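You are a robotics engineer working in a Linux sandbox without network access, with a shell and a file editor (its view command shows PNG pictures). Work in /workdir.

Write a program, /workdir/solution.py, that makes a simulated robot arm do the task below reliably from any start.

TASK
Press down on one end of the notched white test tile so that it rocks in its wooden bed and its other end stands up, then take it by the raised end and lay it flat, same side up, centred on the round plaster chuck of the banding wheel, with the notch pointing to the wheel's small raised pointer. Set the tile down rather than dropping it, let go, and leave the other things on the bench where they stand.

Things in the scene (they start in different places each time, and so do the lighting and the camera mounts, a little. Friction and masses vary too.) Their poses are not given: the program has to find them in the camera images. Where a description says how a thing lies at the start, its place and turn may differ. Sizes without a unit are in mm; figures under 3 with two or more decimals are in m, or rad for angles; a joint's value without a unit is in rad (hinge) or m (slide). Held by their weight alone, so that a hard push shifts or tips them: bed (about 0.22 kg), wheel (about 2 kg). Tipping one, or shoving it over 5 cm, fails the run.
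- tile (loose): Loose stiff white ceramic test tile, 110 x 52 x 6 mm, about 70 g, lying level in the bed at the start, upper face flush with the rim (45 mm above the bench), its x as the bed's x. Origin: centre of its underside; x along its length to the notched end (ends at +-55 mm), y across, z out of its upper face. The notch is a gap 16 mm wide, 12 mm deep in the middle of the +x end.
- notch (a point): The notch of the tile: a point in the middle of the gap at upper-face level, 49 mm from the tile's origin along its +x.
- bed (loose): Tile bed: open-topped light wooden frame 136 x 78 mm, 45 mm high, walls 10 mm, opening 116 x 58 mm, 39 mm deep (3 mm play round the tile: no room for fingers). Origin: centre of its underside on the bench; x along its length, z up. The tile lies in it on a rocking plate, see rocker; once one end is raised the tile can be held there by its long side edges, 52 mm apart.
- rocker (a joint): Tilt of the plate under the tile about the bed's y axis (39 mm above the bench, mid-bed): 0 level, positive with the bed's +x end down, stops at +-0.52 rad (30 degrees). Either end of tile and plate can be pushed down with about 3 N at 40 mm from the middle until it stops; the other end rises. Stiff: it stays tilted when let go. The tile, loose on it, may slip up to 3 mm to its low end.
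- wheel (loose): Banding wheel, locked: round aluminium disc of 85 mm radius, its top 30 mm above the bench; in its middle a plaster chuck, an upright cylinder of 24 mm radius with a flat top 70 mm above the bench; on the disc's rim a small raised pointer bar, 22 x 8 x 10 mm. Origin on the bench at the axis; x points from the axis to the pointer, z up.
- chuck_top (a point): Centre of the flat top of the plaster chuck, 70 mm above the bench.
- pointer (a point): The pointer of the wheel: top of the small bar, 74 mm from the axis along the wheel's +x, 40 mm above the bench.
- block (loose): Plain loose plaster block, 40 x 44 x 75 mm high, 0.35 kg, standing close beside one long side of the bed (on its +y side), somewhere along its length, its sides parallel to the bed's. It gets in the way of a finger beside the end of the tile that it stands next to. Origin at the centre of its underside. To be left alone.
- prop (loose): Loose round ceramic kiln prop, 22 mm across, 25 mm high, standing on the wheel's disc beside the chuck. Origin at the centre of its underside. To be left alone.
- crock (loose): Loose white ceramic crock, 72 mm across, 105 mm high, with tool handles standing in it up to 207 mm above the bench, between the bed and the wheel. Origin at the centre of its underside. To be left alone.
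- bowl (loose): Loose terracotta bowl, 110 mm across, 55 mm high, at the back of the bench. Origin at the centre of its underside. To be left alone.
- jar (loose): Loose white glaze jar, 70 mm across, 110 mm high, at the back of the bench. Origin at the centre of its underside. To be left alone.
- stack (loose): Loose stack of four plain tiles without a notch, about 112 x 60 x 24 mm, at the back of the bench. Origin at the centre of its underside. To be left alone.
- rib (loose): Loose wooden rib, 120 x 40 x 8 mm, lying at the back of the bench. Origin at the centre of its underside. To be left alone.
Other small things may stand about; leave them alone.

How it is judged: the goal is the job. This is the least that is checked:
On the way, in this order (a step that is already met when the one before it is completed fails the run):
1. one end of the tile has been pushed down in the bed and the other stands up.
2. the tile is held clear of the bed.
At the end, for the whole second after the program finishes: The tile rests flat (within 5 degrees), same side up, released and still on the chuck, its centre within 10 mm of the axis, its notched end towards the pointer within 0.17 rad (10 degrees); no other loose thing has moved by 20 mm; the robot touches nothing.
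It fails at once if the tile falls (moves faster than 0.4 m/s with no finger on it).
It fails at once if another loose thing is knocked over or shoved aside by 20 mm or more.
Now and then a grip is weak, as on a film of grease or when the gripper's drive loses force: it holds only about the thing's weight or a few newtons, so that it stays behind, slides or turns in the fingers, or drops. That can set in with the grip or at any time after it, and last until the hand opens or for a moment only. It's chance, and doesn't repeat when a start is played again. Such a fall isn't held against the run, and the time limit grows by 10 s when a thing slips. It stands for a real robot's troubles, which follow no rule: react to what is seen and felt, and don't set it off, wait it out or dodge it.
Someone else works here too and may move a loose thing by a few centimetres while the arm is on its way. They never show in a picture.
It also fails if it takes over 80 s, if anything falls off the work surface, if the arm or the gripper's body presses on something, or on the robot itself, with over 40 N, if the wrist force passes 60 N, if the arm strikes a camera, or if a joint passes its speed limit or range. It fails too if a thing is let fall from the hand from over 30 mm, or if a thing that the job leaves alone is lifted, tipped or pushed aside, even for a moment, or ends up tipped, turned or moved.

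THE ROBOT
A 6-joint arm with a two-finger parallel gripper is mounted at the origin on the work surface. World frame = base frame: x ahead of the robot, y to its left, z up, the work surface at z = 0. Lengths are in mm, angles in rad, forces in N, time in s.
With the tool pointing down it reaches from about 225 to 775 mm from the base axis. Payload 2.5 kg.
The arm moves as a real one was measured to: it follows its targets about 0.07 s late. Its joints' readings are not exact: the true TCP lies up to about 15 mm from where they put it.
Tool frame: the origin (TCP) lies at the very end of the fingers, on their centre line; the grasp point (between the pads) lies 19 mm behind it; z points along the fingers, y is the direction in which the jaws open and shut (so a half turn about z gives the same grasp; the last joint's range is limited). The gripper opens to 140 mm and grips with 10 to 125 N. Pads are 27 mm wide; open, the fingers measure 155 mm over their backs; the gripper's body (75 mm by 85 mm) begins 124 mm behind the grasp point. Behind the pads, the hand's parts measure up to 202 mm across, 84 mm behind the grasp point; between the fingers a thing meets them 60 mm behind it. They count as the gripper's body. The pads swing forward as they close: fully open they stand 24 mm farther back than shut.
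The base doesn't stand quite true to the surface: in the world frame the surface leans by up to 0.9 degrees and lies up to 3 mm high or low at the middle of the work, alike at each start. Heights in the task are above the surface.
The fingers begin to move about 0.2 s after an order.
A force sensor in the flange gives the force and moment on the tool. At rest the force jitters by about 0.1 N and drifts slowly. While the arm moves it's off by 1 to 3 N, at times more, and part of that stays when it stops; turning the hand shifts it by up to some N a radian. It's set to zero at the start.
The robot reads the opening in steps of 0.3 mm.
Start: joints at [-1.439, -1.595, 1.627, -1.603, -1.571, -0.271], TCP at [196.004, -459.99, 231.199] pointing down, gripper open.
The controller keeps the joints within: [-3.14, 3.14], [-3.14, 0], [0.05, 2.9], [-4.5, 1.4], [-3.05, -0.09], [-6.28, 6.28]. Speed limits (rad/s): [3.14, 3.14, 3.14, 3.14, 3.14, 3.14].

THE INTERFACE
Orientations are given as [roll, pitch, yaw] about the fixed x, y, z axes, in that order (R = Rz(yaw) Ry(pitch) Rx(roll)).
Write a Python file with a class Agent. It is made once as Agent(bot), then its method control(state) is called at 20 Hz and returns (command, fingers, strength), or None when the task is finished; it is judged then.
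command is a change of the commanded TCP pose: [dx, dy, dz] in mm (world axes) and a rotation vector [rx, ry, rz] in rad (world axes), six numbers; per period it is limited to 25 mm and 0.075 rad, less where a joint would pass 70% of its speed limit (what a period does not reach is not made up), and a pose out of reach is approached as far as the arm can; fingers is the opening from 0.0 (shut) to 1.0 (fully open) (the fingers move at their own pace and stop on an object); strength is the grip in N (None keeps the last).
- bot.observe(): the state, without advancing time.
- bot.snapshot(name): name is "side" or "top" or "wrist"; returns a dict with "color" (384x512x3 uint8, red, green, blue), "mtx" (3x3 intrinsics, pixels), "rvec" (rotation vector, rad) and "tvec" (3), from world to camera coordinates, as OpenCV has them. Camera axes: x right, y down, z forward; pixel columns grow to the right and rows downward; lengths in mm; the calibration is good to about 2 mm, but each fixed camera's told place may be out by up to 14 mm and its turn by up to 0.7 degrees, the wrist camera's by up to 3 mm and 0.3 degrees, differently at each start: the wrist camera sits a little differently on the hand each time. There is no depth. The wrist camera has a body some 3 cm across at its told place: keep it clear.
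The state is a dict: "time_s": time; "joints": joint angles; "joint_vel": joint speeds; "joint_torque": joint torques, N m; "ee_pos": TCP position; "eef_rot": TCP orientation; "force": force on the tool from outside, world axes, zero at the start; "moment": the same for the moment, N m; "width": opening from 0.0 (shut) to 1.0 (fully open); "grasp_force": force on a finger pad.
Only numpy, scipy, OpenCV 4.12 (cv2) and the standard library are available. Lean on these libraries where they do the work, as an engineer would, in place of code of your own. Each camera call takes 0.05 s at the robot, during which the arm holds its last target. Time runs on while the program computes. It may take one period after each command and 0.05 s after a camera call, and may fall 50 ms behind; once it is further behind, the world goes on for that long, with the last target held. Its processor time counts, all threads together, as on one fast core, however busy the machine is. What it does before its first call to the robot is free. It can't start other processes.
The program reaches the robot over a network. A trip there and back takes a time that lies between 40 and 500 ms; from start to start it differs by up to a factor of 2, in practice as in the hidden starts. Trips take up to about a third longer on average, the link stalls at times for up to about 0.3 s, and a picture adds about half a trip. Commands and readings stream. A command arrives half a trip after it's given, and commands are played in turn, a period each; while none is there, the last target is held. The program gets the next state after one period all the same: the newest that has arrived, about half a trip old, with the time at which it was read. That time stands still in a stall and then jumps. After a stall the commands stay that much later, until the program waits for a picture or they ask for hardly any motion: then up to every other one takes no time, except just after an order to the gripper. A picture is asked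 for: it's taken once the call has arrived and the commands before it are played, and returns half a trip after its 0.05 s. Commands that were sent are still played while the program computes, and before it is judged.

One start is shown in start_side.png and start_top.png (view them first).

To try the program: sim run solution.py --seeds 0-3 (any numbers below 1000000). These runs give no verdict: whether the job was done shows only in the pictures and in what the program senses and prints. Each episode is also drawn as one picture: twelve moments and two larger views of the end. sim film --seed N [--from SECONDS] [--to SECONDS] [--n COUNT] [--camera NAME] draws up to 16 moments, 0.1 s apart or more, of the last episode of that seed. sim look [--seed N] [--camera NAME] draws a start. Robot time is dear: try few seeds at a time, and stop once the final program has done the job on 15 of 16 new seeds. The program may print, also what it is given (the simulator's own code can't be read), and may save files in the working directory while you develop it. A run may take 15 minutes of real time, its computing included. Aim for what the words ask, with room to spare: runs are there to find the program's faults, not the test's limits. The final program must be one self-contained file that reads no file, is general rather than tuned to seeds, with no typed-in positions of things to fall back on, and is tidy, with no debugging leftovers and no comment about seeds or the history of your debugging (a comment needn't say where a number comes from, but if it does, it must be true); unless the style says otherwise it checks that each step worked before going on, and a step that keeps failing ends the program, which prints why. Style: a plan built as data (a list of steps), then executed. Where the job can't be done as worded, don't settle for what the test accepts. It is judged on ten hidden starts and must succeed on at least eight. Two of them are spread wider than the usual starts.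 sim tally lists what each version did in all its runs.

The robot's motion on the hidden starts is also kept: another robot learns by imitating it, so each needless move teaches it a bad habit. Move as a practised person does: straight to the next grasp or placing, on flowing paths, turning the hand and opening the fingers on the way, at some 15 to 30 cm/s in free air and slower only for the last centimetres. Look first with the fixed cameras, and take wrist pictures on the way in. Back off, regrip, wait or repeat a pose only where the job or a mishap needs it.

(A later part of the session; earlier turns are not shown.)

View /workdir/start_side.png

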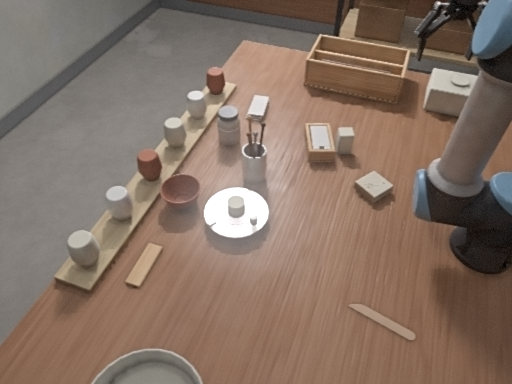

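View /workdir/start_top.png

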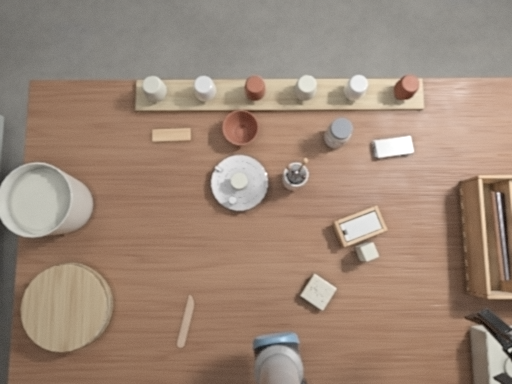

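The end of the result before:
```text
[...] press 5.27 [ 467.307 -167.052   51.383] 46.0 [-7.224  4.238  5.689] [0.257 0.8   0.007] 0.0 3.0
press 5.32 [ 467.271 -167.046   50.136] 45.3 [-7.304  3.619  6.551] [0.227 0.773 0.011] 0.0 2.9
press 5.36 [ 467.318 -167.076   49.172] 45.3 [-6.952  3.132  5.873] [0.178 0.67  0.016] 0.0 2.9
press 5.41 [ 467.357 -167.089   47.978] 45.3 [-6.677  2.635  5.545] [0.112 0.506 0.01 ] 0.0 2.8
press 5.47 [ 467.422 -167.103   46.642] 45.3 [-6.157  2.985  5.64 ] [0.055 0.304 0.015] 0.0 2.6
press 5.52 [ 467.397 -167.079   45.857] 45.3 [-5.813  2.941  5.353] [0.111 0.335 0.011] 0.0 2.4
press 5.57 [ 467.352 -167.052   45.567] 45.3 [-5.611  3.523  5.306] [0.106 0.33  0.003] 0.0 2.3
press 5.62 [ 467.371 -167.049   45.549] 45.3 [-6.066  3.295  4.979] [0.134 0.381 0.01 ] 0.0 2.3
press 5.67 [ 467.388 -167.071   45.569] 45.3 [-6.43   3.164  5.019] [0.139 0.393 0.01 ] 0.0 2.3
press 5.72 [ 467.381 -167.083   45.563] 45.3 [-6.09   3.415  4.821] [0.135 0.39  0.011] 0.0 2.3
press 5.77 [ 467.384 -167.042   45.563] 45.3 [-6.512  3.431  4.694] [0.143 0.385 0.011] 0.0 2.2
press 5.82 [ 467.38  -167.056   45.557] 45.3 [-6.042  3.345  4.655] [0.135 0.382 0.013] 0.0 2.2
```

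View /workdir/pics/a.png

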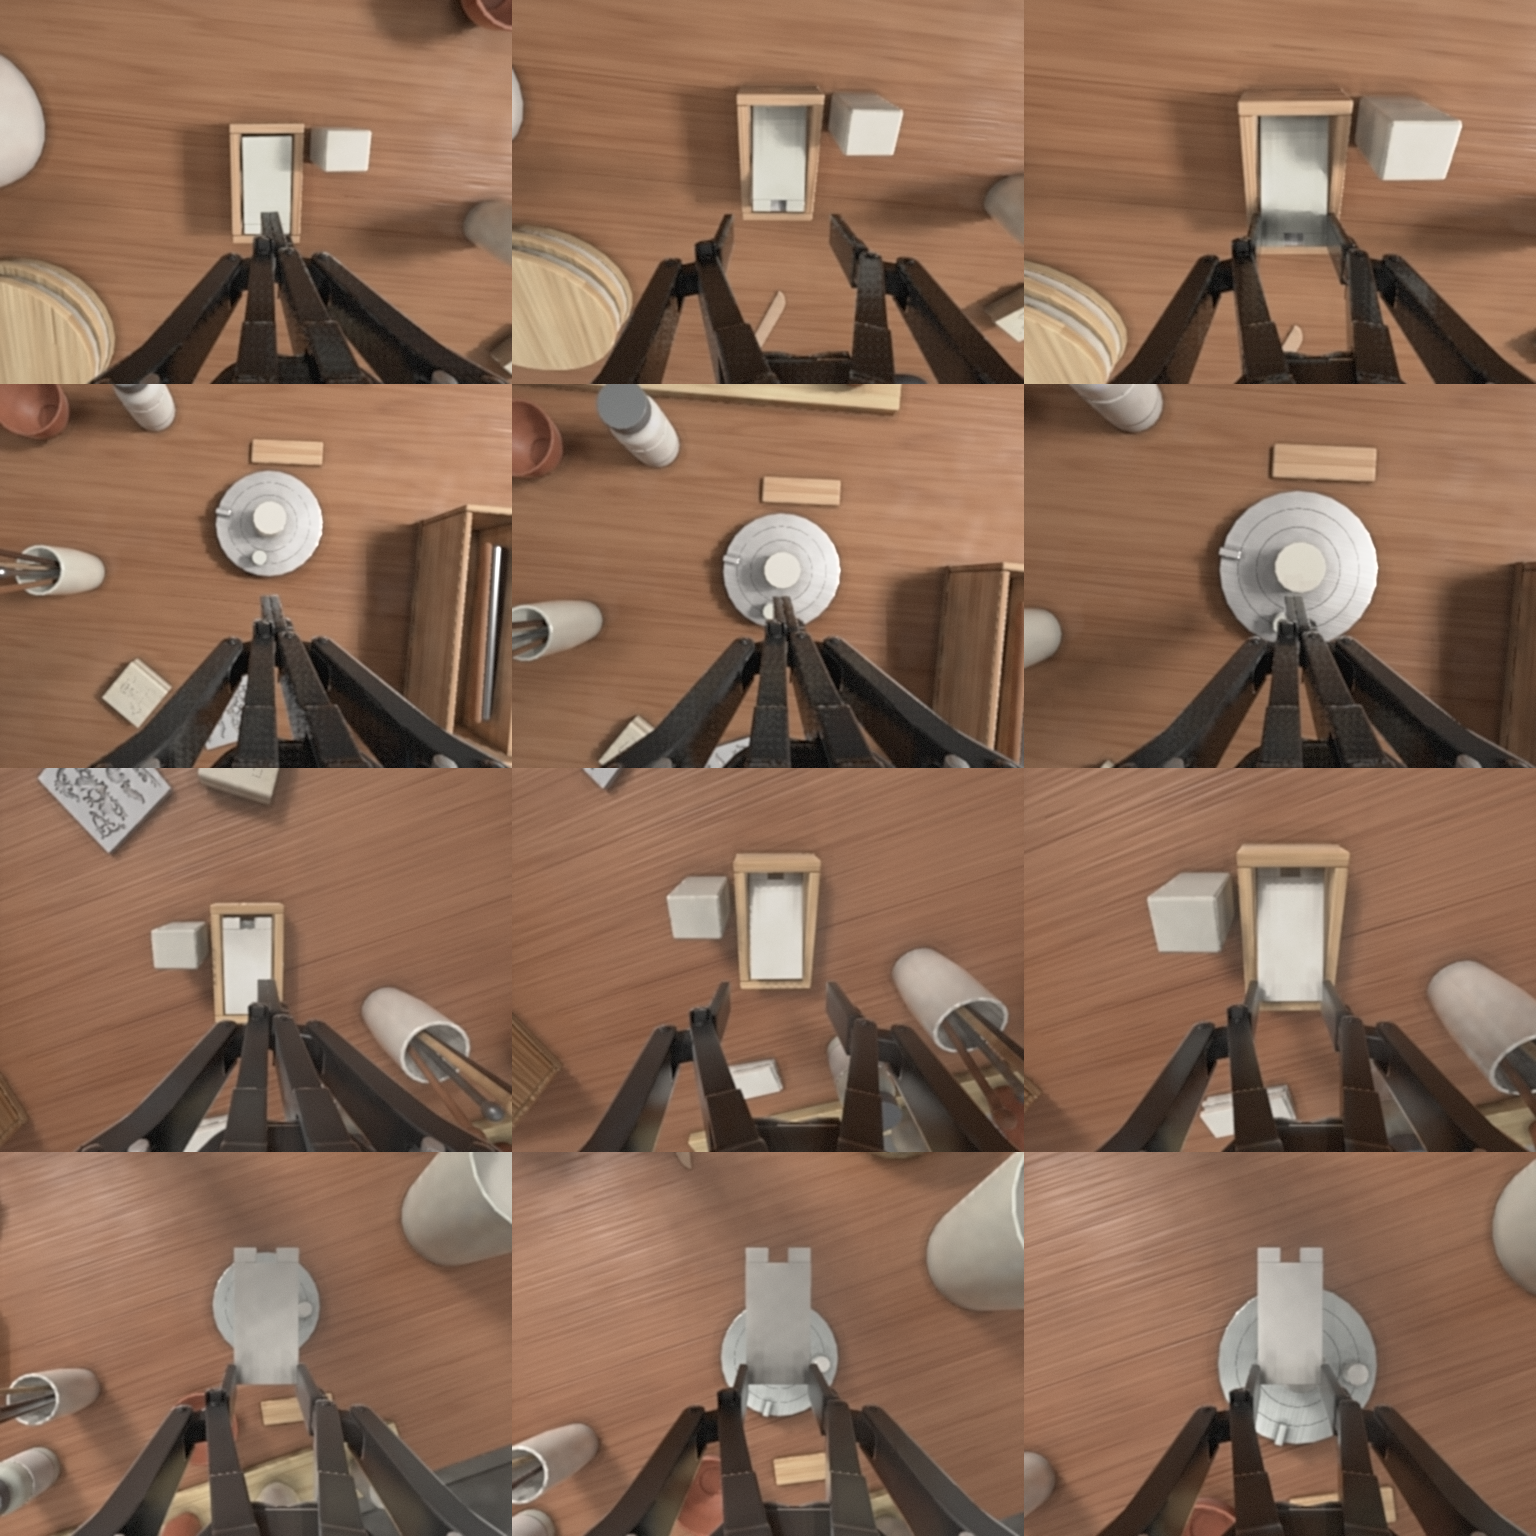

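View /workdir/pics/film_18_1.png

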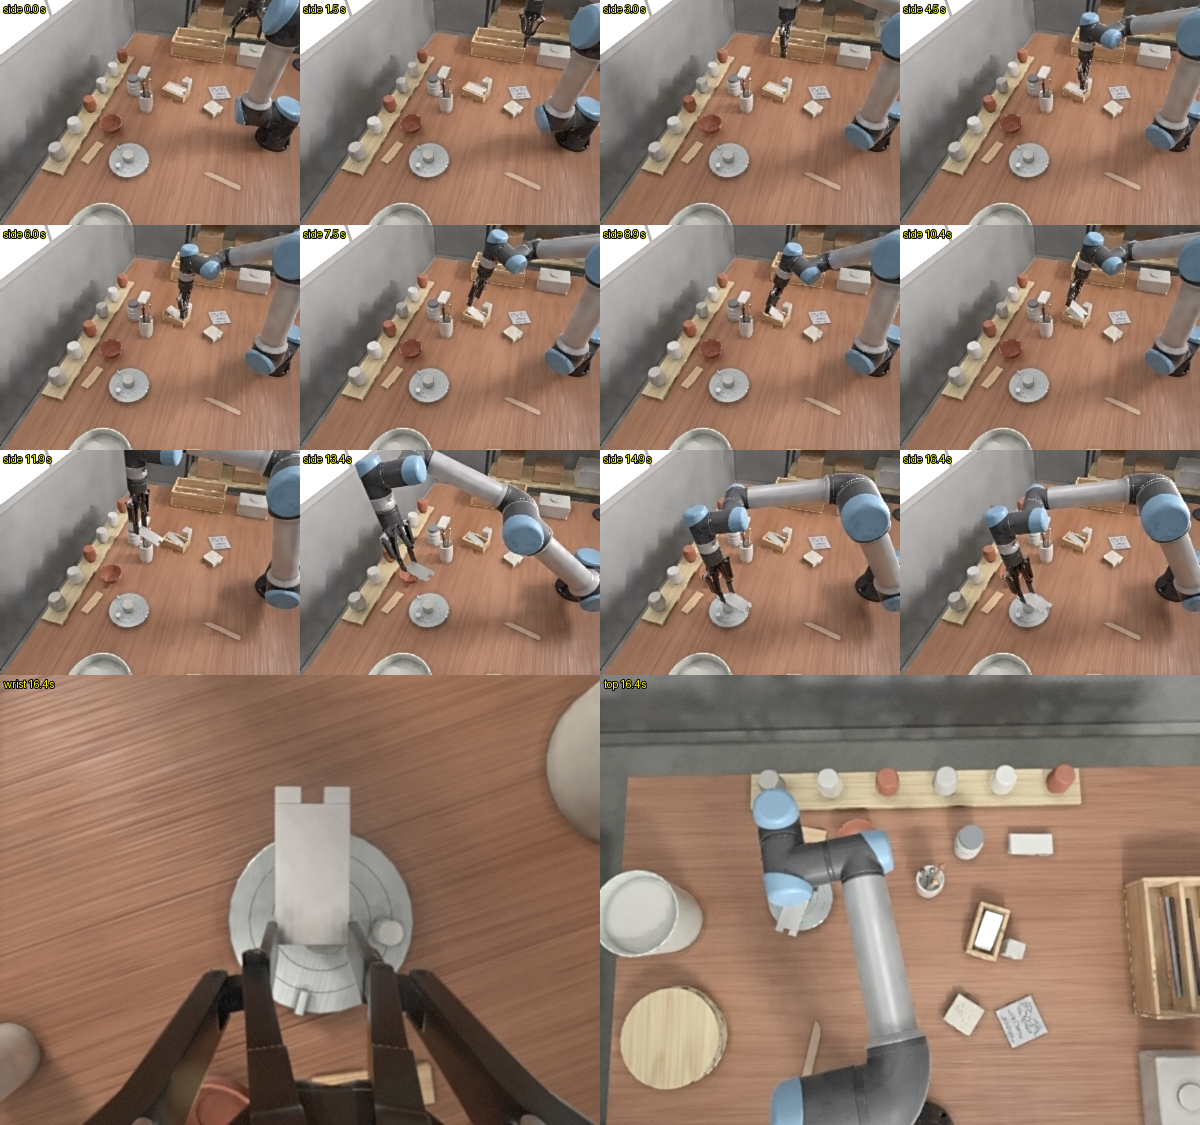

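```bash
cd /workdir/dev; sim film --seed 0 --from 11 --to 14 --n 12; cat > t2.py <<'E'
from util import *; from explore import *
from scipy.optimize import least_squares
log,sh=run(0)
for tag,st,p in log:
    if tag=='carry' and st['time_s']<13.2: print(round(st['time_s'],2),st['ee_pos'],st['force'],st['moment'],round(st['width']*140,1),round(st['grasp_force'],1))
S=[st for s in (0,1) for _,st,_ in run(s)[0]][::5]
def fk(q,p):
    T=frame([0,0,0,np.pi,0,0])
    for qi,d,a,al in zip(q,[p[0],0,0,p[3],p[4],p[5]],[0,p[1],p[2],0,0,0],[np.pi/2,0,0,np.pi/2,-np.pi/2,0]):
        T=T@frame([0,0,d,qi,0,0])@frame([a,0,0,0,0,al])
    return T
p0=[162.5,-425,-392.2,133.3,99.7,350]
r=least_squares(lambda p:np.concatenate([fk(s['joints'],p)[:3,3]-s['ee_pos'] for s in S]),p0); print(r.x,abs(r.fun).max())
print(np.linalg.inv(fk(S[10]['joints'],r.x))@hand_frame(S[10]))
import coarse
rows=[]
for s in range(12):
    d=load(s); row=[]
    w=coarse.survey(coarse.View(d['top']))[0]
    for n in('top','side'):
        row.append(ortho(d[n],35,w[0]-125,w[0]+125,w[1]-125,w[1]+125,1.))
    rows.append(np.hstack(row))
cv2.imwrite('../pics/a.png',np.vstack([np.hstack(rows[i*3:i*3+3]) for i in range(4)]))
E
python3 t2.py
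```

View /workdir/pics/a.png

```text
picture: /workdir/dev/pics/part_0_0.png
10.8 [482.421 302.588  57.166] [-5.47  -2.058  0.822] [ 0.069 -0.287  0.065] 51.8 3.2
11.1 [482.401 302.595  57.151] [-5.392 -2.466  1.147] [ 0.075 -0.289  0.079] 51.8 3.2
11.14 [482.414 302.594  57.16 ] [-5.811 -2.417  1.195] [ 0.076 -0.285  0.075] 51.8 3.2
11.19 [482.417 302.591  57.155] [-5.521 -2.036  1.137] [ 0.078 -0.287  0.071] 51.8 3.2
11.25 [482.332 302.564  57.501] [-5.256 -2.229  0.33 ] [ 0.05  -0.38   0.069] 51.8 3.1
11.28 [482.296 302.535  58.316] [-5.621 -2.406 -0.34 ] [ 0.049 -0.394  0.068] 51.8 3.1
11.35 [482.214 302.51   62.004] [-5.838 -2.004 -0.432] [ 0.076 -0.398  0.066] 51.8 2.7
11.4 [482.183 302.492  66.816] [-5.085 -2.918 -0.613] [-0.018 -0.393  0.075] 51.8 0.8
11.45 [482.229 302.474  73.45 ] [-5.215 -2.847 -1.568] [ 0.009 -0.391  0.063] 37.1 0.0
11.49 [482.233 302.491  80.284] [-5.553 -1.639 -2.075] [ 0.016 -0.379  0.062] 20.2 0.0
11.55 [482.253 302.493  91.876] [-5.446 -2.226 -0.666] [ 0.007 -0.371  0.072] 1.1 0.0
11.59 [482.296 302.517 101.558] [-5.863 -1.668  0.513] [ 0.032 -0.369  0.071] 0.0 0.0
11.64 [482.396 302.551 114.205] [-5.534 -3.346  2.88 ] [ 0.005 -0.292  0.075] 0.0 0.0
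11.7 [482.589 302.61  128.034] [-5.59  -3.148  0.259] [ 0.021 -0.386  0.063] 0.0 0.0
11.74 [482.47  302.578 138.209] [-4.582 -4.596  0.304] [ 0.005 -0.345  0.069] 0.0 0.0
11.79 [482.499 302.587 151.052] [-5.656 -2.854  0.435] [ 0.017 -0.346  0.061] 0.0 0.0
11.85 [482.546 302.592 166.237] [-5.827 -3.238  1.462] [ 0.004 -0.355  0.067] 0.0 0.0
11.88 [482.615 302.447 174.882] [-5.677 -3.498 -0.144] [ 0.033 -0.354  0.055] 0.0 0.0
11.94 [482.579 301.716 189.933] [-3.834 -2.017  0.291] [ 0.094 -0.353  0.047] 0.0 0.0
12.0 [482.539 299.312 204.767] [-4.585 -2.597 -0.155] [ 0.102 -0.361  0.043] 0.0 0.0
12.03 [482.514 296.922 212.975] [-5.224 -1.973 -0.12 ] [ 0.18  -0.352  0.016] 0.0 0.0
12.09 [482.471 290.555 226.478] [-3.837 -0.75   0.793] [ 0.149 -0.335  0.028] 0.0 0.0
12.14 [482.414 282.764 236.555] [-4.073 -1.52   0.778] [ 0.14  -0.316  0.024] 0.0 0.0
12.2 [482.221 271.204 245.772] [-4.784 -2.271  3.235] [ 0.108 -0.271  0.04 ] 0.0 0.0
12.25 [482.115 259.798 251.428] [-5.041 -0.088  1.501] [ 0.065 -0.243  0.056] 0.0 0.0
12.29 [481.919 249.64  254.572] [-4.987 -1.196  0.932] [ 0.055 -0.255  0.052] 0.0 0.0
12.35 [481.642 234.935 256.959] [-4.215 -1.038  0.686] [ 0.009 -0.225  0.056] 0.0 0.0
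12.38 [481.463 226.436 257.497] [-5.9   -1.209  0.263] [-0.011 -0.204  0.076] 0.0 0.0
12.44 [481.135 211.502 257.74 ] [-6.571 -0.896  1.575] [ 0.006 -0.204  0.062] 0.0 0.0
12.5 [480.842 196.57  257.792] [-5.387 -0.577  0.198] [-0.007 -0.2    0.051] 0.0 0.0
12.55 [480.605 183.798 257.815] [-5.342 -0.719  1.639] [ 0.006 -0.165  0.062] 0.0 0.0
12.6 [480.392 171.017 257.867] [-4.49  -0.769  1.271] [-0.013 -0.147  0.055] 0.0 0.0
12.64 [480.223 160.363 257.911] [-5.813 -1.27   1.057] [-0.01  -0.139  0.058] 0.0 0.0
12.7 [479.971 145.462 257.981] [-5.363 -3.44   0.367] [-0.024 -0.109  0.056] 0.0 0.0
12.74 [479.81  134.823 258.038] [-5.386 -2.477  1.295] [-0.009 -0.092  0.051] 0.0 0.0
12.8 [479.548 119.918 258.086] [-5.837 -1.389  0.354] [-0.03  -0.081  0.052] 0.0 0.0
12.83 [479.424 111.406 258.127] [-6.41  -1.909  1.185] [-0.033 -0.043  0.058] 0.0 0.0
12.89 [479.178  96.51  258.196] [-5.861 -2.662 -0.163] [-0.039 -0.018  0.055] 0.0 0.0
12.93 [478.989  85.871 258.243] [-5.181 -2.286 -0.002] [-0.03   0.007  0.057] 0.0 0.0
12.99 [478.761  70.972 258.306] [-5.402 -3.334  0.283] [-0.039  0.026  0.051] 0.0 0.0
13.05 [478.51   56.07  258.384] [-4.914 -2.69   0.464] [-0.03   0.041  0.054] 0.0 0.0
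13.09 [478.344  45.427 258.41 ] [-4.657 -1.52  -0.54 ] [-0.04   0.066  0.052] 0.0 0.0
13.13 [478.168  34.788 258.481] [-5.27  -2.281  0.777] [-0.046  0.085  0.05 ] 0.0 0.0
[ 163.    -425.    -392.     134.     100.     343.866] 3.410605131648481e-13
[[ 0. -1.  0. -0.]
 [-1. -0. -0. -0.]
 [ 0. -0. -1. -0.]
 [ 0.  0.  0.  1.]]
```

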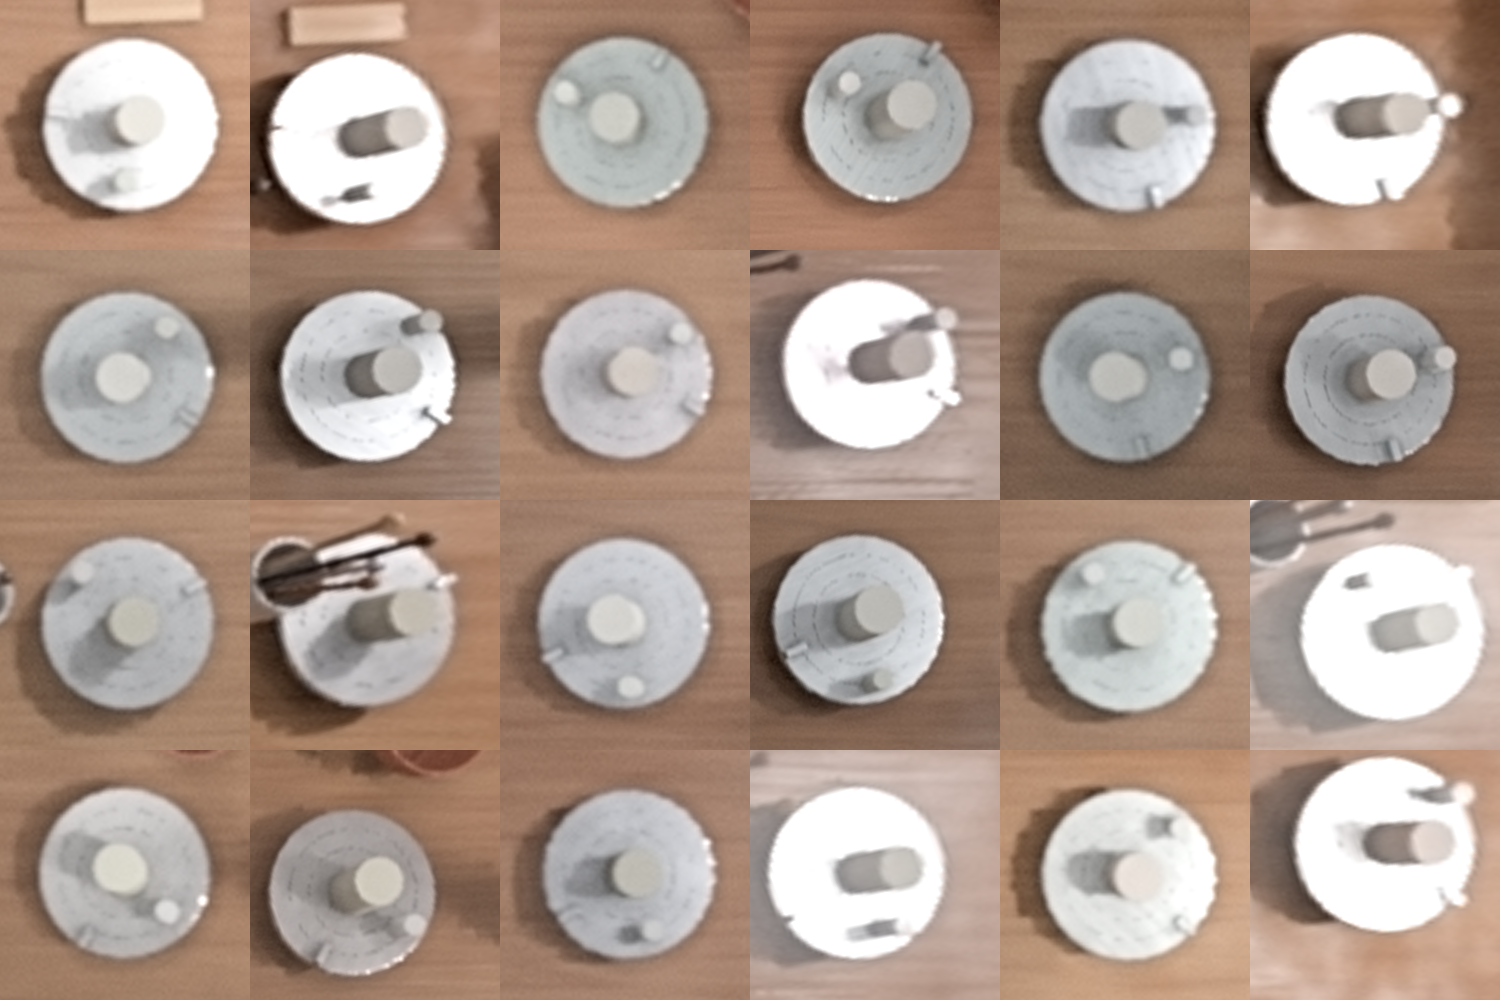

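```bash
cd /workdir; rm -rf dev/pics; cat > dev/part1.py <<'E'
"""Rock the test tile up in its bed, take it by the raised end and lay it on the wheel's chuck.

Lengths are in mm, angles in rad. A pose is (x, y, z, yaw, pitch, roll).
Hand frame: origin at the TCP, x towards the wrist camera, z back along the fingers, so that a
hand pointing straight down has no pitch or roll; positive pitch leans it to the camera's side.
Tile and bed frame: origin at the centre of the tile's underside, x towards the end that is
pressed down; the notch is at that end (notch = +1) or at the other (notch = -1).
"""
from collections import Counter, namedtuple
from itertools import product

import cv2
import numpy as np
from scipy import ndimage
from scipy.spatial.transform import Rotation

PERIOD = 0.05

# The things on the bench.
TILE_HALF_LENGTH, TILE_HALF_WIDTH, TILE_THICKNESS = 55.0, 26.0, 6.0
PIVOT_Z, RIM_Z, FULL_TILT = 39.0, 45.0, 0.52
BLOCK_Z = 75.0
DISC_RADIUS, DISC_Z, POINTER_Z, CHUCK_Z = 85.0, 30.0, 40.0, 70.0
CROCK_RIM_Z, CROCK_TOP_Z = 105.0, 207.0

# The hand.
FULL_OPENING, PAD_HALF_WIDTH = 140.0, 13.5


# ---------------------------------------------------------------- geometry

def wrap(angle):
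    return (angle + np.pi) % (2 * np.pi) - np.pi


def frame(pose):
    """4x4 matrix of a pose, or a stack of them for an array of poses."""
    pose = np.asarray(pose, float)
    matrix = np.zeros(pose.shape[:-1] + (4, 4))
    matrix[..., :3, :3] = Rotation.from_euler("ZYX", pose[..., 3:]).as_matrix()
    matrix[..., :3, 3] = pose[..., :3]
    matrix[..., 3, 3] = 1
    return matrix


def pose_of(matrix, near_yaw=0.0):
    yaw, pitch, roll = Rotation.from_matrix(matrix[:3, :3]).as_euler("ZYX")
    return np.r_[matrix[:3, 3], near_yaw + wrap(yaw - near_yaw), pitch, roll]


def shifted(pose, x=0.0, y=0.0, z=0.0, yaw=0.0, pitch=0.0):
    """A pose given relative to another."""
    return pose_of(frame(pose) @ frame([x, y, z, yaw, pitch, 0]), pose[3] + yaw)


def raised(pose, dz):
    return pose + [0, 0, dz, 0, 0, 0]


def apply(matrix, points):
    return np.asarray(points) @ np.swapaxes(matrix[..., :3, :3], -1, -2) + matrix[..., None, :3, 3]


def box(xs, ys, zs):
    return np.array(list(product(xs, ys, zs)), float)


def pad_setback(opening):
    """How far the pads stand behind the TCP: they swing on links 100 mm long."""
    return 100 - np.sqrt(100 ** 2 - (opening / 2 - 5) ** 2)


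def finger_parts(opening):
    """Corners of the pad and of the linkage of each finger, in the hand frame."""
    half, back = opening / 2, pad_setback(opening)
    pad = box((-PAD_HALF_WIDTH, PAD_HALF_WIDTH), (half, half + 8), (back, back + 66))
    linkage = np.r_[box((-19, 19), (half, half + 33), (back + 62,)),
                    box((-19, 19), (63 + 0.27 * opening,), (103,)),
                    box((-19, 19), (5, 60), (150,))]
    return [part * [1, side, 1] for part in (pad, linkage) for side in (1, -1)]


TILE_CORNERS = box((-TILE_HALF_LENGTH, TILE_HALF_LENGTH), (-TILE_HALF_WIDTH, TILE_HALF_WIDTH),
                   (0, TILE_THICKNESS))


# ---------------------------------------------------------------- pictures

def brightness(colors):
    return colors.mean(-1)


def blueness(colors):
    """The channel in which white and metal differ most from wood."""
    return colors[..., 2]


def greyness(colors):
    """1 for white or grey, near 0 for wood."""
    return np.clip(1 - (colors[..., 0] - colors[..., 2]) / (brightness(colors) + 1) / 0.55, 0, 1)


def whiteness(colors):
    return greyness(colors) * np.clip(brightness(colors) / 50 - 1, 0, 1)


class View:
    """A calibrated picture, with a mask of the pixels that the hand and its load hide."""

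    def __init__(self, image, mtx, extrinsic):
        self.image, self.mtx, self.extrinsic = np.asarray(image, np.float32), mtx, extrinsic
        self.centre = np.linalg.inv(extrinsic)[:3, 3]
        self.hidden = np.zeros(self.image.shape[:2], np.uint8)

    @classmethod
    def of(cls, shot):
        extrinsic = np.eye(4)
        extrinsic[:3, :3] = cv2.Rodrigues(np.asarray(shot["rvec"], float))[0]
        extrinsic[:3, 3] = np.ravel(shot["tvec"])
        return cls(shot["color"], np.asarray(shot["mtx"], float), extrinsic)

    def project(self, points):
        scaled = apply(self.extrinsic, points) @ self.mtx.T
        return scaled[..., :2] / np.maximum(scaled[..., 2:], 1.0)

    def pixels(self, uv):
        grid = uv.astype(np.float32).reshape(-1, uv.shape[-2], 2)
        colors = cv2.remap(self.image, grid, None, cv2.INTER_LINEAR, borderMode=cv2.BORDER_REPLICATE)
        return colors.reshape(*uv.shape[:-1], 3)

    def colors(self, points):
        return self.pixels(self.project(points))

    def hide(self, corners):
        hull = cv2.convexHull(np.round(self.project(corners)).astype(np.int32))
        cv2.fillConvexPoly(self.hidden, hull, 1)
        cv2.polylines(self.hidden, [hull], True, 1, thickness=5)

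    def sees(self, points):
        uv = np.round(self.project(points)).astype(int)
        inside = np.clip(uv, 2, np.array(self.hidden.shape[::-1]) - 3)
        return (uv == inside).all(-1) & (self.hidden[inside[..., 1], inside[..., 0]] == 0)

    def mean(self, feature, pose, xs, ys, z):
        """Mean of a feature over a rectangle given in the frame of a pose."""
        points = box(np.linspace(*xs, 7), np.linspace(*ys, 7), (z,))
        return feature(self.colors(apply(frame(pose), points))).mean()


class Map:
    """A view from straight above of the plane at one height, for searching with templates."""
    CELL = 4.0
    X, Y = np.meshgrid(np.arange(-26, 27) * CELL, np.arange(-26, 27) * CELL, indexing="ij")
    RADIUS = np.hypot(X, Y)

    def __init__(self, view, centre, half_size, z, feature):
        xs, ys = (c + np.arange(-h, h + 1, self.CELL) for c, h in zip(centre, half_size))
        self.points = np.stack(np.broadcast_arrays(xs[:, None], ys, z), -1)
        self.seen = view.sees(self.points)
        self.values = np.where(self.seen, feature(view.colors(self.points)), 0.4).astype(np.float32)

    def contrast(self, inside, around):
        kernel = (inside / inside.sum() - around / around.sum()).astype(np.float32)
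        return cv2.filter2D(self.values, -1, kernel, borderType=cv2.BORDER_REPLICATE)

    def discs(self, radius):
        return self.contrast(self.RADIUS < radius - 2, abs(self.RADIUS - radius - 11) < 7)

    def rectangles(self, half_length, half_width, yaw):
        along, across = (self.X * np.cos(a) + self.Y * np.sin(a) for a in (yaw, yaw + np.pi / 2))
        outside = np.maximum(abs(along) - half_length, abs(across) - half_width)
        return self.contrast(outside < -1, abs(outside - 8) < 5)

    def peaks(self, scores, count):
        """Cells of the highest local maxima, best first."""
        cells = np.argwhere(scores == ndimage.maximum_filter(scores, 21))
        return [tuple(cell) for cell in cells[np.argsort(-scores[tuple(cells.T)])[:count]]]


def edge(start, end, outward, spacing=3.0):
    """Samples of a straight edge: for each a point, a point along and a point outside."""
    start, end = np.array(start, float), np.array(end, float)
    length = np.linalg.norm(end - start)
    points = np.linspace(start, end, int(length / spacing) + 1)
    return np.stack([points, points + (end - start) / length, points + outward], 1)


def circle(radius, z, count=120):
    angles = np.linspace(0, 2 * np.pi, count, endpoint=False)
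    outward = np.c_[np.cos(angles), np.sin(angles), 0 * angles]
    points = radius * outward + [0, 0, z]
    return np.stack([points, points + np.cross([0, 0, 1], outward), points + outward], 1)


TILE_EDGES = np.concatenate(
    [edge((-52, 26 * side, 6), (52, 26 * side, 6), (0, side, 0)) for side in (1, -1)]
    + [edge((55 * end, 11 * side, 6), (55 * end, 23 * side, 6), (end, 0, 0), 1.5)
       for end, side in product((1, -1), (1, -1))])
DISC_EDGES = circle(DISC_RADIUS, DISC_Z)
OPEN_PAD_EDGES = np.concatenate(
    [edge((-9, 70.3 * side, 24), (9, 70.3 * side, 24), (0, -side, 0), 1.0) for side in (1, -1)]
    + [edge((-13.5, 70.3 * side, 29), (-13.5, 70.3 * side, 54), (-1, 0, 0), 1.5) for side in (1, -1)])

FIXED = 1e-3
Fit = namedtuple("Fit", "pose support")


def fit_edges(view, edges, pose, spread, reaches, feature=blueness, either_way=False):
    """Refine a pose so that the model's edges lie where the feature falls off outwards.

    spread is the uncertainty of each pose coordinate, reaches the search distance in pixels of
    each round. The support is the share of the visible samples that end up on an edge.
    """
    guess, spread = np.array(pose, float), np.array(spread, float)
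    pose, support = guess, 0.0
    for reach in reaches:
        samples = edges[view.sees(apply(frame(pose), edges[:, 0]))]
        if len(samples) < len(edges) / 4:
            return Fit(pose, 0.0)
        at, ahead, outside = np.swapaxes(view.project(apply(frame(pose), samples)), 0, 1)
        along = (ahead - at) / (np.linalg.norm(ahead - at, axis=1, keepdims=True) + 1e-9)
        normal = along[:, ::-1] * [1, -1]
        normal *= np.sign(((outside - at) * normal).sum(1, keepdims=True))

        offsets = np.arange(-reach - 1.5, reach + 1.6, 0.5)
        scan = at[:, None] + offsets[:, None] * normal[:, None]
        profile = feature(sum(view.pixels(scan + k * along[:, None]) for k in (-1, 0, 1)) / 3)
        fall, offsets = profile[:, :-4] - profile[:, 4:], offsets[2:-2]
        fall = abs(fall) if either_way else fall
        best = (fall * (1 - 0.5 * (offsets / reach) ** 2))[:, 1:-1].argmax(1) + 1
        before, peak, after = (fall[np.arange(len(best)), best + k] for k in (-1, 0, 1))
        fraction = np.clip(0.5 * (before - after) / np.minimum(before - 2 * peak + after, -1e-6), -1, 1)
        gaps, found = offsets[best] + 0.5 * fraction, peak > 8

        nudged = view.project(apply(frame(pose + 1e-3 * np.diag(spread)), samples[:, 0]))
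        jacobian = ((nudged - at) * normal).sum(-1).T / 1e-3
        step = np.zeros(6)
        for scale in np.maximum(reach / np.array([1, 2, 4, 6]), 0.6):
            weights = found / (1 + ((gaps - jacobian @ step) / scale) ** 2) ** 2
            step = np.linalg.solve(jacobian.T @ (weights[:, None] * jacobian) + np.eye(6),
                                   jacobian.T @ (weights * gaps) - (pose - guess) / spread)
        pose = pose + step * spread
        support = np.mean(found & (abs(gaps - jacobian @ step) < 1))
    return Fit(pose, support)


def tile_guesses(view, centre, half_size, z, count):
    """Level poses of the white patches that are most like the tile."""
    area = Map(view, centre, half_size, z + TILE_THICKNESS, whiteness)
    yaws = np.radians(np.arange(0, 180, 12))
    scores = np.array([area.rectangles(TILE_HALF_LENGTH, TILE_HALF_WIDTH, yaw) for yaw in yaws])
    return [np.r_[area.points[cell][:2], z, yaws[scores[:, cell[0], cell[1]].argmax()], 0, 0]
            for cell in area.peaks(scores.max(0), count)]


def notch_contrast(view, tile):
    """How much the middle of the +x end and of the -x end differ from the corners beside it."""
    def at_end(end):
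        left, middle, right = (
            view.mean(blueness, tile, (46 * end, 52 * end), (y - 3, y + 3), TILE_THICKNESS)
            for y in (-17, 0, 17))
        return max(min(left, right) - middle, middle - max(left, right), 0) / max(left, right, 1)
    return np.array([at_end(1), at_end(-1)])


def find_block(view, bed):
    """The block's place in the bed's frame, and how clearly it shows."""
    area = Map(view, bed[:2], (180, 180), bed[2] - PIVOT_Z + BLOCK_Z, whiteness)
    local = apply(np.linalg.inv(frame(bed)), area.points)
    beside = (abs(local[..., 0]) < 110) & (abs(abs(local[..., 1]) - 80) < 30)
    scores = np.where(beside, area.rectangles(20, 22, bed[3]), 0)
    cell = area.peaks(scores, 1)[0]
    return local[cell], scores[cell]


def find_bed(view, centre, half_size):
    """The tile lying level in its bed, seen from a fixed camera, x towards the notch, or None.

    The wooden rim, the notch and the block tell it from the other white rectangles.
    """
    candidates = []
    for guess in tile_guesses(view, centre, half_size, PIVOT_Z, 6):
        pose, support = fit_edges(view, TILE_EDGES, guess, (10, 10, FIXED, 0.2, FIXED, FIXED), (4, 2, 2))
        if support < 0.6:
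            continue
        rim, bench = (np.mean([view.mean(brightness, pose, (-50, 50), (side * near, side * far), 6)
                               for side in (1, -1)]) for near, far in ((32, 36), (50, 58)))
        notch, (block, block_score) = notch_contrast(view, pose), find_block(view, pose)
        if notch[0] - notch[1] + 0.5 * block_score * np.sign(block[1]) < 0:
            pose[3] += np.pi
        candidates.append((support + min(rim / bench - 1, 0.3) + notch.max() + block_score, pose))
        DEBUG and print('    cand', pose[[0, 1, 3]], np.round([support, rim / bench - 1, *notch, block_score, *block[:2], candidates[-1][0]], 2))
    return max(candidates, key=lambda c: c[0])[1] if candidates else None


def fit_disc(view, wheel, spread_z, reaches):
    """Fit the part of the disc's rim whose side wall is turned away from the camera."""
    rim = apply(frame(wheel), DISC_EDGES)
    sight = view.centre - rim[:, 0]
    facing = ((rim[:, 2] - rim[:, 0]) * sight).sum(1) / np.linalg.norm(sight, axis=1)
    return fit_edges(view, DISC_EDGES[facing < 0.15], wheel, (20, 20, spread_z, FIXED, FIXED, FIXED), reaches)


def find_wheel(view, centre, half_size, z, spread_z):
    area = Map(view, centre, half_size, z + DISC_Z, greyness)
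    guess = area.points[area.peaks(area.discs(DISC_RADIUS), 1)[0]]
    return fit_disc(view, np.r_[guess[:2], z, 0, 0, 0], spread_z, (10, 5, 3, 2))


def find_crock(view, bed, wheel):
    """Centre of the round white thing with a cluttered inside between bed and wheel, or None."""
    middle = (bed[:2] + wheel[:2]) / 2
    area = Map(view, middle, (260, 300), CROCK_RIM_Z, greyness)
    scores, candidates = area.discs(36), []
    for cell in area.peaks(scores, 8):
        point = area.points[cell]
        if scores[cell] > 0.25 and min(np.hypot(*(point - p[:3])[:2]) for p in (bed, wheel)) > 105:
            clutter = brightness(view.colors(point + box(range(-18, 19, 3), range(-18, 19, 3), (0,)))).std()
            candidates.append((scores[cell] + min(clutter, 16) / 40 - np.hypot(*(point[:2] - middle)) / 800, point))
            DEBUG and print('    crock', point, round(scores[cell], 2), round(clutter), round(candidates[-1][0], 2))
    return max(candidates, key=lambda c: c[0])[1][:2] if candidates else None


BEARINGS = np.radians(np.arange(360.0))


def pointer_evidence(view, wheel):
    """For each bearing, how strongly a narrow radial bar shows near the rim of the disc."""
    radii = np.arange(66.0, 82.0, 2.0)[:, None]
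    ring = wheel[:3] + np.stack(np.broadcast_arrays(
        radii * np.cos(BEARINGS), radii * np.sin(BEARINGS), POINTER_Z - 2), -1)
    grey = np.log(brightness(view.colors(ring)) + 10)
    narrow = (ndimage.grey_closing(grey, (1, 11), mode="wrap")
              - ndimage.grey_opening(grey, (1, 11), mode="wrap"))
    evidence = np.percentile(ndimage.uniform_filter1d(narrow, 7, mode="wrap"), 25, axis=0)
    seen = ndimage.minimum_filter1d(view.sees(ring).all(0), 15, mode="wrap")
    return evidence * seen


def pointer_bearing(view, wheel, rough):
    """The bearing near a rough one at which both long top edges of the bar show best."""
    bearings = rough + np.radians(np.arange(-6, 6.1, 0.25))
    frames = frame(np.c_[np.tile(wheel[:3], (len(bearings), 1)), bearings, 0 * bearings, 0 * bearings])
    a, b, c, d = (brightness(view.colors(apply(frames, box(range(65, 84, 2), (y,), (POINTER_Z,))))).mean(1)
                  for y in (-5, -3, 3, 5))
    return bearings[np.argmax(np.sqrt(abs(a - b)) + np.sqrt(abs(c - d)))]


DEBUG = False
E
cd dev; cat > t3.py <<'E'
from util import *; import part1; from part1 import *
import time
part1.DEBUG=True
plots=[]
for s in range(12):
    d=load(s); t=time.process_time(); v=View.of(d['top']); sv=View.of(d['side'])
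    bed=find_bed(v,(520,0),(300,520)); w=find_wheel(v,(520,0),(300,520),0,FIXED); cr=find_crock(v,bed,w.pose)
    ws=find_wheel(sv,w.pose[:2],(160,160),0,FIXED)
    e=[pointer_evidence(v,w.pose),pointer_evidence(sv,ws.pose)]
    print(s,round(time.process_time()-t,2),bed[[0,1,3]],w.pose[:2],round(w.support,2),ws.pose[:2],round(ws.support,2),cr,[(int(x.argmax()),round(float(x.max()),3)) for x in e], 'd crock',np.hypot(*(cr-bed[:2])).round(),np.hypot(*(cr-w.pose[:2])).round())
    im=np.full((150,720,3),255,'u1')
    for x,c in zip(e,((0,0,255),(255,0,0))): cv2.polylines(im,[np.c_[np.arange(360)*2,148-x*500].astype('i4')],False,c)
    plots.append(im)
cv2.imwrite('../pics/a.png',np.vstack([np.hstack(plots[i*2:i*2+2]) for i in range(6)]))
E
python3 t3.py
```

View /workdir/pics/a.png

```text
    cand [768.283 253.364   5.041] [   0.96   -0.11    0.      0.      0.18  -79.17 -108.24    1.04]
    cand [521.131 307.579   3.24 ] [  1.     0.53   0.     0.54   0.62  40.27 -80.37   2.46]
    crock [769.453 -84.203 105.   ] 0.64 6 0.5
    crock [757.453 219.797 105.   ] 0.6 5 0.35
    crock [489.453  11.797 105.   ] 0.6 35 0.91
    crock [ 305.453 -240.203  105.   ] 0.38 12 0.25
    crock [313.453 -96.203 105.   ] 0.38 5 0.17
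0 0.09 [521.131 307.579   3.24 ] [ 593.776 -299.985] 0.96 [ 580.233 -283.057] 1.0 [489.453  11.797] [(90, 0.061), (151, 0.041)] d crock 297.0 329.0
    cand [ 715.338 -277.456    4.698] [   0.88   -0.14    0.      0.      0.15 -102.45 -109.48    0.9 ]
    cand [ 491.176 -156.492    2.818] [ 1.    0.62  0.27  0.    0.57 27.7  68.36  2.15]
    crock [ 711.479 -106.445  105.   ] 0.64 8 0.5
    crock [615.479  -6.445 105.   ] 0.58 30 0.83
    crock [295.479 -78.445 105.   ] 0.36 5 0.12
    crock [ 703.479 -214.445  105.   ] 0.33 39 0.3
    crock [ 283.479 -190.445  105.   ] 0.31 13 0.16
1 0.09 [ 491.176 -156.492    2.818] [587.783 327.601] 1.0 [592.984 309.823] 0.96 [615.479  -6.445] [(324, 0.077), (330, 0.077)] d crock 195.0 335.0
    cand [ 779.609 -305.863    4.696] [   0.86   -0.12    0.      0.      0.34 -102.61  -85.7     1.09]
    cand [477.413 230.908   3.718] [  0.78   0.55   0.     0.01   0.74 -30.17 -75.8    1.84]
    crock [542.719  36.644 105.   ] 0.71 30 0.96
    crock [310.719 -91.356 105.   ] 0.58 5 0.5
2 0.09 [477.413 230.908   3.718] [ 448.024 -325.62 ] 1.0 [ 455.372 -309.492] 0.9 [542.719  36.644] [(193, 0.217), (190, 0.242)] d crock 205.0 374.0
    cand [760.318 316.7     4.689] [  1.    -0.15   0.     0.     0.14  90.05 -85.9    0.99]
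    cand [ 296.03  -255.449    1.964] [ 0.6  -0.07  0.03  0.02  0.3  43.   51.45  0.87]
    cand [ 564.649 -345.248    0.518] [ 1.    0.39  0.5   0.01  0.51  9.81 81.88  2.31]
    crock [ 301.35  -106.806  105.   ] 0.48 5 0.34
    crock [493.35  -14.806 105.   ] 0.46 23 0.78
    crock [ 761.35  -154.806  105.   ] 0.39 18 0.46
    crock [ 289.35  -218.806  105.   ] 0.34 17 0.42
3 0.09 [ 564.649 -345.248    0.518] [446.052 195.636] 0.98 [448.246 198.13 ] 0.91 [493.35  -14.806] [(232, 0.068), (232, 0.277)] d crock 338.0 216.0
    cand [ 719.318 -303.895    4.562] [   1.     -0.16    0.      0.      0.17   -3.55 -109.78    1.01]
    cand [501.489 342.173   3.635] [  1.     0.44   0.01   0.54   0.55 -29.18 -79.68   2.38]
    crock [289.574 -89.819 105.   ] 0.55 5 0.34
    crock [573.574  50.181 105.   ] 0.54 19 0.84
    crock [753.574 -93.819 105.   ] 0.46 18 0.47
    crock [ 281.574 -205.819  105.   ] 0.39 14 0.28
4 0.09 [501.489 342.173   3.635] [ 493.66  -177.811] 0.98 [ 503.7   -175.413] 0.92 [573.574  50.181] [(237, 0.118), (240, 0.065)] d crock 301.0 242.0
    cand [727.486 310.033   4.707] [   0.93   -0.19    0.      0.01    0.09   96.62 -107.45    0.85]
    crock [549.     34.007 105.   ] 0.27 26 0.29
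5 0.08 [727.486 310.033   4.707] [442.513 357.981] 1.0 [439.759 360.194] 0.95 [549.     34.007] [(198, 0.095), (191, 0.208)] d crock 329.0 341.0
    cand [ 774.282 -310.007    4.632] [  1.    -0.11   0.     0.01   0.29 -93.59 -83.77   1.19]
    cand [597.449 308.485   5.489] [  1.     0.57   0.     0.33   0.54 -44.59 -79.57   2.16]
    crock [539.923  -1.283 105.   ] 0.53 14 0.78
    crock [ 787.923 -145.283  105.   ] 0.44 9 0.27
    crock [ 303.923 -105.283  105.   ] 0.33 5 0.07
    crock [ 295.923 -217.283  105.   ] 0.31 13 0.14
6 0.09 [597.449 308.485   5.489] [ 514.398 -159.051] 0.99 [ 519.339 -155.673] 0.9 [539.923  -1.283] [(60, 0.047), (70, 0.163)] d crock 315.0 160.0
    cand [747.373 279.45    5.034] [   0.95   -0.11    0.      0.      0.19 -102.42 -105.02    1.03]
    cand [ 558.219 -287.829    4.566] [  0.79   0.91   0.01   0.     0.43  -9.27 -74.15   1.53]
    crock [486.295 -18.118 105.   ] 0.52 23 0.83
    crock [ 766.295 -118.118  105.   ] 0.47 18 0.54
    crock [734.295 245.882 105.   ] 0.44 5 0.21
    crock [ 306.295 -102.118  105.   ] 0.35 5 0.13
    crock [ 290.295 -210.118  105.   ] 0.3 14 0.21
7 0.09 [ 558.219 -287.829    4.566] [534.371 347.593] 0.99 [538.771 358.3  ] 1.0 [486.295 -18.118] [(118, 0.089), (118, 0.151)] d crock 279.0 369.0
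    cand [775.869 277.441   4.668] [   0.99   -0.12    0.      0.      0.25   80.88 -108.53    1.12]
    cand [490.646 209.293   1.8  ] [  1.     0.55   0.6    0.     0.63 -31.32  77.12   2.53]
    crock [645.303 -36.356 105.   ] 0.59 30 0.84
    crock [757.303 243.644 105.   ] 0.47 2 0.08
    crock [ 757.303 -104.356  105.   ] 0.46 15 0.53
    crock [ 301.303 -100.356  105.   ] 0.44 5 0.25
    crock [ 305.303 -248.356  105.   ] 0.33 11 0.21
8 0.08 [490.646 209.293   1.8  ] [ 567.961 -234.005] 0.98 [ 563.253 -257.523] 0.84 [645.303 -36.356] [(320, 0.096), (50, 0.075)] d crock 290.0 212.0
    cand [ 758.675 -302.805    4.553] [   0.86   -0.07    0.      0.      0.23  -84.08 -106.74    1.02]
    cand [ 622.333 -235.452    1.729] [ 1.    0.64  0.49  0.    0.51 29.02 80.43  2.31]
    cand [ 281.217 -216.871    0.388] [  0.71  -0.05   0.     0.     0.26  49.07 109.58   0.92]
    crock [748.628 -88.831 105.   ] 0.59 11 0.67
    crock [556.628 -20.831 105.   ] 0.58 30 0.91
    crock [ 744.628 -260.831  105.   ] 0.5 2 0.18
9 0.09 [ 622.333 -235.452    1.729] [602.922 241.79 ] 1.0 [582.041 262.037] 0.89 [556.628 -20.831] [(145, 0.094), (146, 0.142)] d crock 224.0 267.0
    cand [ 716.616 -294.853    4.97 ] [   0.99   -0.1     0.      0.      0.16  -70.31 -109.69    1.05]
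    cand [565.002 192.446   4.072] [  1.     0.61   0.     0.6    0.64 -22.6  -76.74   2.55]
    crock [539.227  43.941 105.   ] 0.56 26 0.88
    crock [ 699.227 -252.059  105.   ] 0.51 2 0.2
    crock [ 763.227 -100.059  105.   ] 0.49 13 0.52
10 0.08 [565.002 192.446   4.072] [ 489.452 -224.563] 1.0 [ 491.123 -209.567] 1.0 [539.227  43.941] [(119, 0.068), (267, 0.012)] d crock 151.0 273.0
    cand [ 724.831 -318.415    4.88 ] [   0.92   -0.16    0.01    0.01    0.26 -104.75  -91.85    1.03]
    cand [570.823 279.546   3.322] [  0.82   0.39   0.     0.     0.52   2.8  -73.7    1.64]
    crock [607.49  -24.836 105.   ] 0.59 31 0.8
    crock [ 711.49  -272.836  105.   ] 0.4 11 0.21
    crock [ 719.49  -100.836  105.   ] 0.38 27 0.43
11 0.08 [570.823 279.546   3.322] [ 348.156 -281.218] 0.99 [ 378.64  -296.289] 0.83 [607.49  -24.836] [(222, 0.089), (220, 0.111)] d crock 307.0 365.0
```

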